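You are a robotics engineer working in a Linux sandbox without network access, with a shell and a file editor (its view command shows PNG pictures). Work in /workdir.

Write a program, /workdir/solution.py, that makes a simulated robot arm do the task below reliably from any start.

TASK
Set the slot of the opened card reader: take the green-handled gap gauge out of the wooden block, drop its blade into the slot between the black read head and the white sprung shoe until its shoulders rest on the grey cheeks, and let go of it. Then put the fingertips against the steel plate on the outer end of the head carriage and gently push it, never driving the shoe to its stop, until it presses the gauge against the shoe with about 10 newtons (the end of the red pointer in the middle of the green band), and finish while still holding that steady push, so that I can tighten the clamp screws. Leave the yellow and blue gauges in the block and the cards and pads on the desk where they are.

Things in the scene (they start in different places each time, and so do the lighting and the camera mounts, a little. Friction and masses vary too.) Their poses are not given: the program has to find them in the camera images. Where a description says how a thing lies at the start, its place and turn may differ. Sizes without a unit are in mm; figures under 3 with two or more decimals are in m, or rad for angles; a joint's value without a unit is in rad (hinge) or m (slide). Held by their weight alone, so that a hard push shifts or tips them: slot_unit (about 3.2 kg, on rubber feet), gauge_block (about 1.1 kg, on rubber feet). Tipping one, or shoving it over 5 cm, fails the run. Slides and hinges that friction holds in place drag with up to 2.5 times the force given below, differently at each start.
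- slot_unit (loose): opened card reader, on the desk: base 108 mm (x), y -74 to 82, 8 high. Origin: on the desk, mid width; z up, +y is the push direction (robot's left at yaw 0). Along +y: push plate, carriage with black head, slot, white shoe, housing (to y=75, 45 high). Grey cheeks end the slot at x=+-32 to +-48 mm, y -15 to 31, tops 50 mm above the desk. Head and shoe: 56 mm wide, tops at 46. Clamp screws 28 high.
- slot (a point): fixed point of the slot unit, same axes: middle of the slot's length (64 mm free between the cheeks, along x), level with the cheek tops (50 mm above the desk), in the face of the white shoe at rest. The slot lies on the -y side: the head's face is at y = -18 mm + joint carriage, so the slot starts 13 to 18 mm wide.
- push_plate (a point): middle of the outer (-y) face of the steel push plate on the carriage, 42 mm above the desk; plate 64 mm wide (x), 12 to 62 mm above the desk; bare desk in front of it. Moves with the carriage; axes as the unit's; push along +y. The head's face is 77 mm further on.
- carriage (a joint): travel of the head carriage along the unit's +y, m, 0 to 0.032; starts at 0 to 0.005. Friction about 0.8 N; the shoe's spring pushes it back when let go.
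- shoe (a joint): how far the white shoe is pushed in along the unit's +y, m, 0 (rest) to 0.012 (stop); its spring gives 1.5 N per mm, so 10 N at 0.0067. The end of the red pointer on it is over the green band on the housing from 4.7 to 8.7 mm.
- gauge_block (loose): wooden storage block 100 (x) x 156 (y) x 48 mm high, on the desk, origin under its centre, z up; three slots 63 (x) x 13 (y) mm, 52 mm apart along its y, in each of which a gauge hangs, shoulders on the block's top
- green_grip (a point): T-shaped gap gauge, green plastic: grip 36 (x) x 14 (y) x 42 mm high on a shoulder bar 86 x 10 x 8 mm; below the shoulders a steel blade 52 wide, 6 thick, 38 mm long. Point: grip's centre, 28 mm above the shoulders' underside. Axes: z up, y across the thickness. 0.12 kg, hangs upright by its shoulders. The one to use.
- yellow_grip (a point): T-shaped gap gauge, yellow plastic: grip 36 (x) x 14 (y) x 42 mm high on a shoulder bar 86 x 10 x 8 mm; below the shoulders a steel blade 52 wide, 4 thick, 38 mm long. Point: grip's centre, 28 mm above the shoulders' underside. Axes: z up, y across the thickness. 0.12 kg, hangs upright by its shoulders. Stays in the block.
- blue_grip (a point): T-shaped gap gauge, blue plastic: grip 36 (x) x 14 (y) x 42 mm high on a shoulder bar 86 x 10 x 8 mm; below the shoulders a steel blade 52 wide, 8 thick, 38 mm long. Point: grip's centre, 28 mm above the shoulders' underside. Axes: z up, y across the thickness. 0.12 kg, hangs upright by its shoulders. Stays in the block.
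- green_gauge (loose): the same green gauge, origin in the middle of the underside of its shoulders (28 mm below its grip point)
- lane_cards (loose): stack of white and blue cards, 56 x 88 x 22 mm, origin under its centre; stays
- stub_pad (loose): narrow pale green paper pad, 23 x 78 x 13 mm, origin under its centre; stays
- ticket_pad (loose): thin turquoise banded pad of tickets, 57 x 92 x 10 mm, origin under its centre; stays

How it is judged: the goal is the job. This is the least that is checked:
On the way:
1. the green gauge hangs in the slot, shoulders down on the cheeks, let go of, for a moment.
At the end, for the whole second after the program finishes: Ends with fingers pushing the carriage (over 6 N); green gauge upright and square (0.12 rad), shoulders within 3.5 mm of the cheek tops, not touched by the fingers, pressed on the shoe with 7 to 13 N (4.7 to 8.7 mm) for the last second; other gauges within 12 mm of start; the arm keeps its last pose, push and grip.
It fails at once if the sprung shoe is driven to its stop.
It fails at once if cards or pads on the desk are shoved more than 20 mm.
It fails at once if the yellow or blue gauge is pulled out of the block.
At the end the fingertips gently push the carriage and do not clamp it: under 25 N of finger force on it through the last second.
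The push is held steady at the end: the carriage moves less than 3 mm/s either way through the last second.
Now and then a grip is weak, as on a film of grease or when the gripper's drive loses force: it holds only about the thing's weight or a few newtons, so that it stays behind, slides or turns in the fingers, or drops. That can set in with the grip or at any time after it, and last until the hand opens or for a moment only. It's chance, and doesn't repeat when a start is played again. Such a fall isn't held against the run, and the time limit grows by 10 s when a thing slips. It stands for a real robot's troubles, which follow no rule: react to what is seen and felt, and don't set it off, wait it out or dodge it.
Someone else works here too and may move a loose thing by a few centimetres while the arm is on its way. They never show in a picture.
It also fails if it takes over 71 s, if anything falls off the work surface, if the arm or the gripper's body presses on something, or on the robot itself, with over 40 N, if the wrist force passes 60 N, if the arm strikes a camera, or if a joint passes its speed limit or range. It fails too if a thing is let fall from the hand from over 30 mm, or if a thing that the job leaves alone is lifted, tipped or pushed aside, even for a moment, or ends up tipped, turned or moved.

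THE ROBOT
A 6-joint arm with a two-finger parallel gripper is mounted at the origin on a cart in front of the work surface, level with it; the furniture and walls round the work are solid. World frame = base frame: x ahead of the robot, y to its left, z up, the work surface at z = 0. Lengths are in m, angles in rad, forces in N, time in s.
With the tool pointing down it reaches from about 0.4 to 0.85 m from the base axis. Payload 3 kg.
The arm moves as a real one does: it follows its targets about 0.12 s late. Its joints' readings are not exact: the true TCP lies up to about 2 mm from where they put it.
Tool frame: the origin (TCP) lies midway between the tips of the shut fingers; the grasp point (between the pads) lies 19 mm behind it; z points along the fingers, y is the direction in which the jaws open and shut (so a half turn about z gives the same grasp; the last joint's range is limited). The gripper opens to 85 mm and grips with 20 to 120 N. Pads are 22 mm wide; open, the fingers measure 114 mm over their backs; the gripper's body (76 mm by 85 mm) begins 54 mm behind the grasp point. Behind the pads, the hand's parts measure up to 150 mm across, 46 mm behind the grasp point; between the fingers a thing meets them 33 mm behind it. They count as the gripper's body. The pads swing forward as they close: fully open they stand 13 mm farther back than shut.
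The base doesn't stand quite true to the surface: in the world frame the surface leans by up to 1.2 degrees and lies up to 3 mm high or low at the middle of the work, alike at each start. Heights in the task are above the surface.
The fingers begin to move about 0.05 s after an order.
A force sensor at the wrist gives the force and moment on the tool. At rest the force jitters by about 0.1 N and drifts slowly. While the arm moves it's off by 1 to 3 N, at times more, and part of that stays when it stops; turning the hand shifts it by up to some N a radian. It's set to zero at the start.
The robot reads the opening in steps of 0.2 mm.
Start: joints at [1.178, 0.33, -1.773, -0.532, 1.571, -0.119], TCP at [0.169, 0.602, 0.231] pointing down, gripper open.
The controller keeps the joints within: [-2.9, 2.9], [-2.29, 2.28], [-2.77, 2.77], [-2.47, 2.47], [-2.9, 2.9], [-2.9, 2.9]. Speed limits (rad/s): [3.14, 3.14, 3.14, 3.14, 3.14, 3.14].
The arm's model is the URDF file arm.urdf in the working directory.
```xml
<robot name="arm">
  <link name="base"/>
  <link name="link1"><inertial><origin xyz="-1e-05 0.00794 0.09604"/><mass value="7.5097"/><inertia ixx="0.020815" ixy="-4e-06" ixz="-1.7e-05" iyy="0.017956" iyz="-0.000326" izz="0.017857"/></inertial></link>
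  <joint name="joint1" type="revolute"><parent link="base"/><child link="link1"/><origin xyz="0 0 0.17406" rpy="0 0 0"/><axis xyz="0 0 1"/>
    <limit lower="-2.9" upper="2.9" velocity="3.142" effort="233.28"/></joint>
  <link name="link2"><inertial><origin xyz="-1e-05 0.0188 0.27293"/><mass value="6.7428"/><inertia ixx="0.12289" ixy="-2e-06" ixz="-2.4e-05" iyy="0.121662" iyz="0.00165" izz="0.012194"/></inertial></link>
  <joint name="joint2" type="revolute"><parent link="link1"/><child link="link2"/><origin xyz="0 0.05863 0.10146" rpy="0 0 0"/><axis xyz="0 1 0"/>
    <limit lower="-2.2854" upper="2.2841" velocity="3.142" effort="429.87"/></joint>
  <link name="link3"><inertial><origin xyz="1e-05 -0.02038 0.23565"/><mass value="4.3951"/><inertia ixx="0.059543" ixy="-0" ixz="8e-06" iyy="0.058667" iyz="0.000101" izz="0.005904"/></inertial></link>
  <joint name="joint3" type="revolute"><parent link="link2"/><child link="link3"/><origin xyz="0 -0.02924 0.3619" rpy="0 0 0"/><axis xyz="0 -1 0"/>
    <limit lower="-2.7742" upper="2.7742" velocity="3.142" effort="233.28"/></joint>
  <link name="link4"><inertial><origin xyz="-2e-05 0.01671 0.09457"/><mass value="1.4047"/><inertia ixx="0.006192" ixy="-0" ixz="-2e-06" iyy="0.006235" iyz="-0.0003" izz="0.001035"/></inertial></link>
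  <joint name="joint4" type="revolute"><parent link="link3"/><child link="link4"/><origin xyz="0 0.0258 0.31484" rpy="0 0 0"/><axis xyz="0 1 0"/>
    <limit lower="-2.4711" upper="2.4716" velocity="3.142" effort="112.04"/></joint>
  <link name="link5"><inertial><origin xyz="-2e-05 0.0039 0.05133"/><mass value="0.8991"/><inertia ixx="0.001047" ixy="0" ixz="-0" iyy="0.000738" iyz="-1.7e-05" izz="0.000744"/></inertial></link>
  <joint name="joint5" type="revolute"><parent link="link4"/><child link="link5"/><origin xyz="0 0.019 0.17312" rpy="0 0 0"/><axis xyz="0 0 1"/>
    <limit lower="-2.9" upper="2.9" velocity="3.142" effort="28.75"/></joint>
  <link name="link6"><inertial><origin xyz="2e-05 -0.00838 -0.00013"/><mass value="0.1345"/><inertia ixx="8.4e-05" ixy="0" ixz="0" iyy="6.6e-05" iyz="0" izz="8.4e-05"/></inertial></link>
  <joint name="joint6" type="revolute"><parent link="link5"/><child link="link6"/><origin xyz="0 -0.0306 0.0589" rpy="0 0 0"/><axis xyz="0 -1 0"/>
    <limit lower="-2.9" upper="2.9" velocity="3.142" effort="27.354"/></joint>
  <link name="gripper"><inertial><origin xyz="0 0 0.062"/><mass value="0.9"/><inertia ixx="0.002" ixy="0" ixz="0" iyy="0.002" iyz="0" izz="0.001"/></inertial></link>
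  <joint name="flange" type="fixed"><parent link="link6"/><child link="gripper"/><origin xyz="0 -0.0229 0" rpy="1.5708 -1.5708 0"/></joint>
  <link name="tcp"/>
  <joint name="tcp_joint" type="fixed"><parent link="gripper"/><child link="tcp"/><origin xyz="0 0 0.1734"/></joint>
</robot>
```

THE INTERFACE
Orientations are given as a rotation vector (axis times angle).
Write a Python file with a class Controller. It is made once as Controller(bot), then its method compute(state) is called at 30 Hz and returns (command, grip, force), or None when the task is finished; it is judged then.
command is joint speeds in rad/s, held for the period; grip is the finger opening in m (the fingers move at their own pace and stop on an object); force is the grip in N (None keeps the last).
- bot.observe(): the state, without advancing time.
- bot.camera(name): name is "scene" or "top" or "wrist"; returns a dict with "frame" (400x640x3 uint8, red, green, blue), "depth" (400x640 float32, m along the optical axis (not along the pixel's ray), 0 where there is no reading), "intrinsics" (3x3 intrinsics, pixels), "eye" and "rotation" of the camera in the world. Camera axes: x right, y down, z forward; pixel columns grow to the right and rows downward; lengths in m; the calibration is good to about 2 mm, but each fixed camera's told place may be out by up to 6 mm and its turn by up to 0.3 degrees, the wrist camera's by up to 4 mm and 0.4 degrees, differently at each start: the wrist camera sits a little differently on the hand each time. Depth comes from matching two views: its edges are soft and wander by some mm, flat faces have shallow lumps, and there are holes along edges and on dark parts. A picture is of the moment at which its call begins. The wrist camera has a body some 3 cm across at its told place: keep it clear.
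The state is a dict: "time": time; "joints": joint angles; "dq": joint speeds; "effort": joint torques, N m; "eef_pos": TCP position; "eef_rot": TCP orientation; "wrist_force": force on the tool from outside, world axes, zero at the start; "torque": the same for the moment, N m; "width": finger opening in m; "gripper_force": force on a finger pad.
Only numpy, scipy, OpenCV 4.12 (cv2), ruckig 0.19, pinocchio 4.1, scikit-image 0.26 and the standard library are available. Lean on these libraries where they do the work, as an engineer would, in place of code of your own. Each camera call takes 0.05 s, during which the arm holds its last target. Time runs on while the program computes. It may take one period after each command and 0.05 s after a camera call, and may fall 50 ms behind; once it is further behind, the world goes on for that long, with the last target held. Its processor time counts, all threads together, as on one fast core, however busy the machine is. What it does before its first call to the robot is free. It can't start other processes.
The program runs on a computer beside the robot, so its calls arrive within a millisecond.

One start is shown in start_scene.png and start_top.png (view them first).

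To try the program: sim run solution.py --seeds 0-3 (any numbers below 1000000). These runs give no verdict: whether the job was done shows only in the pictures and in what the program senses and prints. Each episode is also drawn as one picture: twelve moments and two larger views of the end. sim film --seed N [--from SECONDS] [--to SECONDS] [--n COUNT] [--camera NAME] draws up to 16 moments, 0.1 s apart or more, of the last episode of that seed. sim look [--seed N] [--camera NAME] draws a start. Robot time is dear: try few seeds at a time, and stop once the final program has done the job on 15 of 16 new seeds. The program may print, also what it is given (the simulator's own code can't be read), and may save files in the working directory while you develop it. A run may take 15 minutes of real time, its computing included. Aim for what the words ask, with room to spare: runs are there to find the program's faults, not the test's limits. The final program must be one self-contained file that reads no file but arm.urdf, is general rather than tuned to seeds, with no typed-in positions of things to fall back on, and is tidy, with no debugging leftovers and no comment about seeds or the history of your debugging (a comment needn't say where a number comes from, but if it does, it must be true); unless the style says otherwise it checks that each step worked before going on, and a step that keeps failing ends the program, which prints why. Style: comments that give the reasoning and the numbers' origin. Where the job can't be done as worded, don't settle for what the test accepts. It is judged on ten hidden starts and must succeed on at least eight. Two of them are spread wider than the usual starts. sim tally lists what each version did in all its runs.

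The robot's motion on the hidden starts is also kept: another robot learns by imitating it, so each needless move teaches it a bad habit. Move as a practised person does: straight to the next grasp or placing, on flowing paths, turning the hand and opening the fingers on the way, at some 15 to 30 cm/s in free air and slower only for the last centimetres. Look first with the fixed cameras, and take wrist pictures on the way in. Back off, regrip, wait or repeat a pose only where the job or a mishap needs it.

View /workdir/start_scene.png

View /workdir/start_top.png

```bash
cd /workdir; ls -la; sim --help; sim run --help; sim look --help; sim film --help; nproc; python3 -V
```

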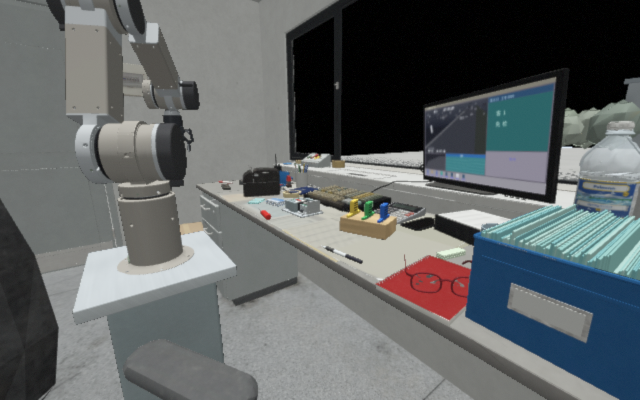

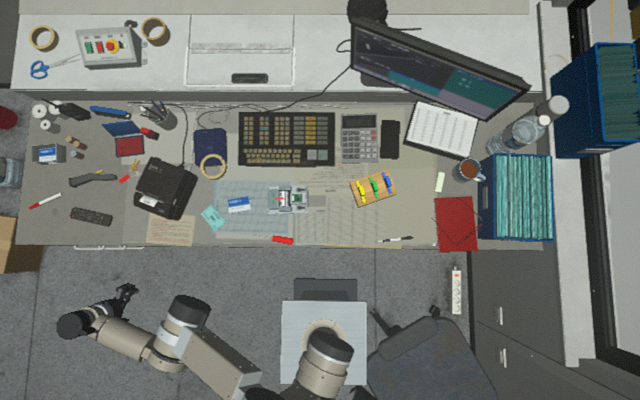

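```text
total 784
drwxr-xr-x  3 agent agent   4096 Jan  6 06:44 .
drwxr-xr-x 23 root  root    4096 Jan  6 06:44 ..
-rw-r--r--  1 agent agent   3056 Jan  1  1970 arm.urdf
drwxr-xr-x  2 agent agent   4096 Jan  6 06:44 pics
-rw-r--r--  1 agent agent 345151 Jan  1  1970 start_scene.png
-rw-r--r--  1 agent agent 437640 Jan  1  1970 start_top.png
usage: sim [-h] {run,look,film,tally} ...

positional arguments:
  {run,look,film,tally}

options:
  -h, --help            show this help message and exit
usage: sim run [-h] [--seeds SEEDS] [--film] program

positional arguments:
  program

options:
  -h, --help     show this help message and exit
  --seeds SEEDS
  --film
usage: sim look [-h] [--seed SEED] [--camera CAMERA]

options:
  -h, --help       show this help message and exit
  --seed SEED
  --camera CAMERA
usage: sim film [-h] [--seed SEED] [--from START] [--to STOP] [--n N]
                [--camera CAMERA]

options:
  -h, --help       show this help message and exit
  --seed SEED
  --from START
  --to STOP
  --n N
  --camera CAMERA
4
Python 3.13.15
```

```bash
cd /workdir; mkdir -p dev data; cat > dev/grab.py <<'E'
import numpy as np, pickle, time
class Controller:
    def __init__(s,bot):
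        s.bot=bot
        d={n:bot.camera(n) for n in ("top","scene","wrist")}
        d['state']=bot.observe()
        pickle.dump(d,open('data/start_%d.pkl'%int(time.time()*1000),'wb'))
        for n in ("top","scene","wrist"): print(n,d[n]['intrinsics'].tolist(),d[n]['eye'],d[n]['rotation'])
        print(d['state'])
    def compute(s,st): return None
E
sim run dev/grab.py --seeds 0-7; ls data pics; sim tally
```

```text
seed 0: ran (1.45 s)
  peaks (forces smoothed over 0.04 s; joint_speed as a share of its limit): {'wrist_N': 0.04, 'joint_speed': 0.0}
  printed:
    top [[359.1394039803593, 0.0, 322.9910199209722], [0.0, 359.1394039803593, 198.2510137051826], [0.0, 0.0, 1.0]] [0.37613888 0.02092165 1.38223742] [-2.16658488  2.16041148 -0.12891994]
    scene [[266.8521783070412, 0.0, 318.55379866065186], [0.0, 266.8521783070412, 198.59876870991732], [0.0, 0.0, 1.0]] [-0.05393411 -0.76884825  0.26950298] [-1.69666291  0.58364504 -0.44006915]
    wrist [[387.7020615853136, 0.0, 316.33633187530137], [0.0, 387.7020615853136, 203.49886493630473], [0.0, 0.0, 1.0]] [0.17312061 0.68783523 0.37471955] [ 2.78316682 -0.38367004 -0.06539801]
    {'time': 0.15, 'joints': array([ 1.17784931,  0.33038503, -1.77327748, -0.53166902,  1.57079798,
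           -0.11899414]), 'dq': array([ 0.00015884, -0.00040238, -0.0007088 ,  0.00056472,  0.00033688,
           -0.00019291]), 'effort': array([ 2.63340459e-01, -5.13791262e+01,  2.29737068e+01, -5.63528507e+00,
           -4.80933915e-04, -2.47601359e-03]), 'eef_pos': array([0.16900002, 0.60146903, 0.23072989]), 'eef_rot': array([ 2.50348749e+00,  1.89693504e+00, -1.62405743e-03]), 'wrist_force': array([-0.03036403,  0.08706891, -0.08180812]), 'torque': array([ 0.01150468, -0.00466734, -0.00470606]), 'gripper_force': 0.0, 'width': 0.085413}
seed 1: ran (1.45 s)
  peaks (forces smoothed over 0.04 s; joint_speed as a share of its limit): {'wrist_N': 0.04, 'joint_speed': 0.0}
  printed:
    top [[359.1394039803593, 0.0, 322.9910199209722], [0.0, 359.1394039803593, 198.2510137051826], [0.0, 0.0, 1.0]] [0.37594353 0.01022303 1.37777151] [-2.15758587  2.19895257 -0.10737841]
    scene [[266.8521783070412, 0.0, 318.55379866065186], [0.0, 266.8521783070412, 198.59876870991732], [0.0, 0.0, 1.0]] [-0.03778018 -0.75045857  0.2722418 ] [-1.7109065   0.57101424 -0.4671309 ]
    wrist [[387.7020615853136, 0.0, 316.33633187530137], [0.0, 387.7020615853136, 203.49886493630473], [0.0, 0.0, 1.0]] [0.17312612 0.68783302 0.37471922] [ 2.78316682 -0.38367004 -0.06539801]
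    {'time': 0.15, 'joints': array([ 1.17785081,  0.33038565, -1.77328128, -0.53166829,  1.57079328,
           -0.11900013]), 'dq': array([-0.00037068, -0.00050335, -0.00024982, -0.00012505, -0.00033649,
            0.00036273]), 'effort': array([ 2.53394169e-01, -5.13842782e+01,  2.29793430e+01, -5.63499916e+00,
            1.52365536e-03,  4.35505646e-03]), 'eef_pos': array([0.16899947, 0.60146734, 0.23072743]), 'eef_rot': array([ 2.50347508e+00,  1.89694040e+00, -1.62730216e-03]), 'wrist_force': array([ 0.08655609, -0.02899031,  0.00205926]), 'torque': array([-0.00444309,  0.00472955, -0.00457937]), 'gripper_force': 0.0, 'width': 0.085413}
seed 2: ran (1.45 s)
  peaks (forces smoothed over 0.04 s; joint_speed as a share of its limit): {'wrist_N': 0.04, 'joint_speed': 0.0}
  printed:
    top [[359.1394039803593, 0.0, 322.9910199209722], [0.0, 359.1394039803593, 198.2510137051826], [0.0, 0.0, 1.0]] [0.36203236 0.00275015 1.40656616] [-2.13020908  2.19405517 -0.11852075]
    scene [[266.8521783070412, 0.0, 318.55379866065186], [0.0, 266.8521783070412, 198.59876870991732], [0.0, 0.0, 1.0]] [-0.05865354 -0.76913285  0.27806588] [-1.72029222  0.56429728 -0.46922594]
    wrist [[387.7020615853136, 0.0, 316.33633187530137], [0.0, 387.7020615853136, 203.49886493630473], [0.0, 0.0, 1.0]] [0.17313468 0.68783386 0.37471907] [ 2.78316682 -0.38367004 -0.06539801]
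    {'time': 0.15, 'joints': array([ 1.17785266,  0.33038983, -1.77328026, -0.53167129,  1.57079792,
           -0.11899759]), 'dq': array([-0.00046081, -0.00025909,  0.00026923,  0.00041276,  0.0006232 ,
           -0.00014885]), 'effort': array([ 2.54134729e-01, -5.13879713e+01,  2.29758181e+01, -5.63874363e+00,
           -1.07781928e-03, -5.06081288e-03]), 'eef_pos': array([0.16899773, 0.60146887, 0.23072604]), 'eef_rot': array([ 2.50347886e+00,  1.89694190e+00, -1.63119592e-03]), 'wrist_force': array([-0.07875295, -0.00395651,  0.0385586 ]), 'torque': array([ 0.00106553,  0.00310546, -0.00786405]), 'gripper_force': 0.0, 'width': 0.085413}
seed 3: ran (1.45 s)
  peaks (forces smoothed over 0.04 s; joint_speed as a share of its limit): {'wrist_N': 0.04, 'joint_speed': 0.0}
  printed:
    top [[359.1394039803593, 0.0, 322.9910199209722], [0.0, 359.1394039803593, 198.2510137051826], [0.0, 0.0, 1.0]] [0.37731464 0.002315   1.40158079] [-2.15652336  2.18377088 -0.10545307]
    scene [[266.8521783070412, 0.0, 318.55379866065186], [0.0, 266.8521783070412, 198.59876870991732], [0.0, 0.0, 1.0]] [-0.04912776 -0.75744903  0.28236952] [-1.72414301  0.52651976 -0.47346831]
    wrist [[387.7020615853136, 0.0, 316.33633187530137], [0.0, 387.7020615853136, 203.49886493630473], [0.0, 0.0, 1.0]] [0.17312432 0.68783343 0.3747193 ] [ 2.78316682 -0.38367004 -0.06539801]
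    {'time': 0.15, 'joints': array([ 1.1778515 ,  0.33038973, -1.77327938, -0.53167069,  1.57080045,
           -0.11900322]), 'dq': array([-0.00042748,  0.00021704,  0.00012652,  0.0004734 ,  0.00084867,
           -0.0004114 ]), 'effort': array([ 2.54045833e-01, -5.13856084e+01,  2.29767482e+01, -5.64068942e+00,
            1.07905440e-03,  1.50745439e-03]), 'eef_pos': array([0.16899797, 0.60146909, 0.23072641]), 'eef_rot': array([ 2.50347652e+00,  1.89694894e+00, -1.63269388e-03]), 'wrist_force': array([ 0.03064198, -0.07522267, -0.11939002]), 'torque': array([-0.00476971, -0.01384058,  0.00408321]), 'gripper_force': 0.0, 'width': 0.085413}
seed 4: ran (1.45 s)
  peaks (forces smoothed over 0.04 s; joint_speed as a share of its limit): {'wrist_N': 0.04, 'joint_speed': 0.0}
  printed:
    top [[359.1394039803593, 0.0, 322.9910199209722], [0.0, 359.1394039803593, 198.2510137051826], [0.0, 0.0, 1.0]] [0.37784988 0.0094147  1.3743115 ] [-2.12873179  2.19796058 -0.1369522 ]
    scene [[266.8521783070412, 0.0, 318.55379866065186], [0.0, 266.8521783070412, 198.59876870991732], [0.0, 0.0, 1.0]] [-0.04323525 -0.74596662  0.29360211] [-1.74325946  0.57871615 -0.46867987]
    wrist [[387.7020615853136, 0.0, 316.33633187530137], [0.0, 387.7020615853136, 203.49886493630473], [0.0, 0.0, 1.0]] [0.17312586 0.68783253 0.37471917] [ 2.78316682 -0.38367004 -0.06539801]
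    {'time': 0.15, 'joints': array([ 1.17785504,  0.3303853 , -1.77328006, -0.53167003,  1.57079949,
           -0.11899973]), 'dq': array([ 6.57223554e-04, -3.77573552e-05,  6.97979220e-04,  1.01777942e-04,
            4.85676651e-04,  1.84440918e-04]), 'effort': array([ 2.59171015e-01, -5.13831319e+01,  2.29799281e+01, -5.63393044e+00,
            1.16832166e-03,  1.67849791e-03]), 'eef_pos': array([0.16899597, 0.60146941, 0.23072866]), 'eef_rot': array([ 2.50347706e+00,  1.89694944e+00, -1.62773746e-03]), 'wrist_force': array([ 0.08776242, -0.0522601 ,  0.14457028]), 'torque': array([3.63512217e-03, 9.34995255e-07, 4.62064708e-03]), 'gripper_force': 0.0, 'width': 0.085413}
seed 5: ran (1.45 s)
  peaks (forces smoothed over 0.04 s; joint_speed as a share of its limit): {'wrist_N': 0.04, 'joint_speed': 0.0}
  printed:
    top [[359.1394039803593, 0.0, 322.9910199209722], [0.0, 359.1394039803593, 198.2510137051826], [0.0, 0.0, 1.0]] [0.35103923 0.00903648 1.40554192] [-2.13723913  2.18049225 -0.14013074]
    scene [[266.8521783070412, 0.0, 318.55379866065186], [0.0, 266.8521783070412, 198.59876870991732], [0.0, 0.0, 1.0]] [-0.04893892 -0.74081182  0.27197121] [-1.68213575  0.58189269 -0.47176328]
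    wrist [[387.7020615853136, 0.0, 316.33633187530137], [0.0, 387.7020615853136, 203.49886493630473], [0.0, 0.0, 1.0]] [0.17313109 0.68783502 0.37471928] [ 2.78316682 -0.38367004 -0.06539801]
    {'time': 0.15, 'joints': array([ 1.17785294,  0.33038388, -1.77328133, -0.53167206,  1.57080101,
           -0.11900491]), 'dq': array([ 0.0002074 , -0.00031093, -0.0001656 ,  0.00106896,  0.00093116,
           -0.000219  ]), 'effort': array([ 2.56897056e-01, -5.13856360e+01,  2.29774387e+01, -5.63849104e+00,
           -1.74801456e-03,  4.85883954e-04]), 'eef_pos': array([0.16899692, 0.60146921, 0.23072937]), 'eef_rot': array([ 2.50347605e+00,  1.89695475e+00, -1.62600195e-03]), 'wrist_force': array([-0.16160542, -0.19161747,  0.09504954]), 'torque': array([-0.0091132 , -0.00608757, -0.00320586]), 'gripper_force': 0.0, 'width': 0.085413}
seed 6: ran (1.45 s)
  peaks (forces smoothed over 0.04 s; joint_speed as a share of its limit): {'wrist_N': 0.04, 'joint_speed': 0.0}
  printed:
    top [[359.1394039803593, 0.0, 322.9910199209722], [0.0, 359.1394039803593, 198.2510137051826], [0.0, 0.0, 1.0]] [ 0.35894595 -0.00889654  1.40283885] [-2.19108029  2.13751874 -0.11672483]
    scene [[266.8521783070412, 0.0, 318.55379866065186], [0.0, 266.8521783070412, 198.59876870991732], [0.0, 0.0, 1.0]] [-0.03650738 -0.74028095  0.29560785] [-1.70926923  0.5816848  -0.45043501]
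    wrist [[387.7020615853136, 0.0, 316.33633187530137], [0.0, 387.7020615853136, 203.49886493630473], [0.0, 0.0, 1.0]] [0.17312515 0.6878327  0.37471921] [ 2.78316682 -0.38367004 -0.06539801]
    {'time': 0.15, 'joints': array([ 1.17785142,  0.33038628, -1.77328316, -0.53166873,  1.57080102,
           -0.11899628]), 'dq': array([-4.35093815e-04,  3.03375961e-04, -6.68982089e-04,  7.65289883e-04,
           -9.73151761e-05, -3.13314200e-05]), 'effort': array([ 2.58220792e-01, -5.13900736e+01,  2.29772253e+01, -5.63644029e+00,
           -1.14621879e-03, -7.84035244e-04]), 'eef_pos': array([0.16899723, 0.60146751, 0.23072619]), 'eef_rot': array([ 2.50348264e+00,  1.89693974e+00, -1.63625200e-03]), 'wrist_force': array([ 0.09301416,  0.01090936, -0.14907148]), 'torque': array([-0.0091546 , -0.00289028,  0.00182288]), 'gripper_force': 0.0, 'width': 0.085413}
seed 7: ran (1.45 s)
  peaks (forces smoothed over 0.04 s; joint_speed as a share of its limit): {'wrist_N': 0.04, 'joint_speed': 0.0}
  printed:
    top [[359.1394039803593, 0.0, 322.9910199209722], [0.0, 359.1394039803593, 198.2510137051826], [0.0, 0.0, 1.0]] [0.37669427 0.02044318 1.37335583] [-2.17162534  2.20073523 -0.13846424]
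    scene [[266.8521783070412, 0.0, 318.55379866065186], [0.0, 266.8521783070412, 198.59876870991732], [0.0, 0.0, 1.0]] [-0.06711955 -0.76223505  0.26770792] [-1.6716353   0.59223326 -0.48286134]
    wrist [[387.7020615853136, 0.0, 316.33633187530137], [0.0, 387.7020615853136, 203.49886493630473], [0.0, 0.0, 1.0]] [0.17312875 0.68782848 0.3747187 ] [ 2.78316682 -0.38367004 -0.06539801]
    {'time': 0.15, 'joints': array([ 1.17785474,  0.33038482, -1.77328076, -0.53167202,  1.57079654,
           -0.11899991]), 'dq': array([ 7.19802145e-04,  1.74990316e-04, -1.93667235e-05,  5.05992385e-04,
            1.39178677e-05,  3.80199878e-04]), 'effort': array([ 2.56803623e-01, -5.13884908e+01,  2.29781541e+01, -5.63575050e+00,
            5.67607168e-04, -4.49133508e-03]), 'eef_pos': array([0.16899684, 0.60146929, 0.23072907]), 'eef_rot': array([ 2.50347585e+00,  1.89694829e+00, -1.62300228e-03]), 'wrist_force': array([-0.08476163, -0.0799127 , -0.20164167]), 'torque': array([ 0.00161216, -0.00387688,  0.01907093]), 'gripper_force': 0.0, 'width': 0.085413}
8 run
data:
start_1799217925073.pkl
start_1799217925255.pkl
start_1799217925349.pkl
start_1799217925421.pkl
start_1799217935320.pkl
start_1799217935488.pkl
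start_1799217935824.pkl
start_1799217936216.pkl

pics:
version 1, dev/grab.py: 8 runs, on seeds 0-7; peak wrist force 0 N, highest fall 0 mm, largest shift of a thing to be left alone 0 mm
The program as it stands hasn't run.
```

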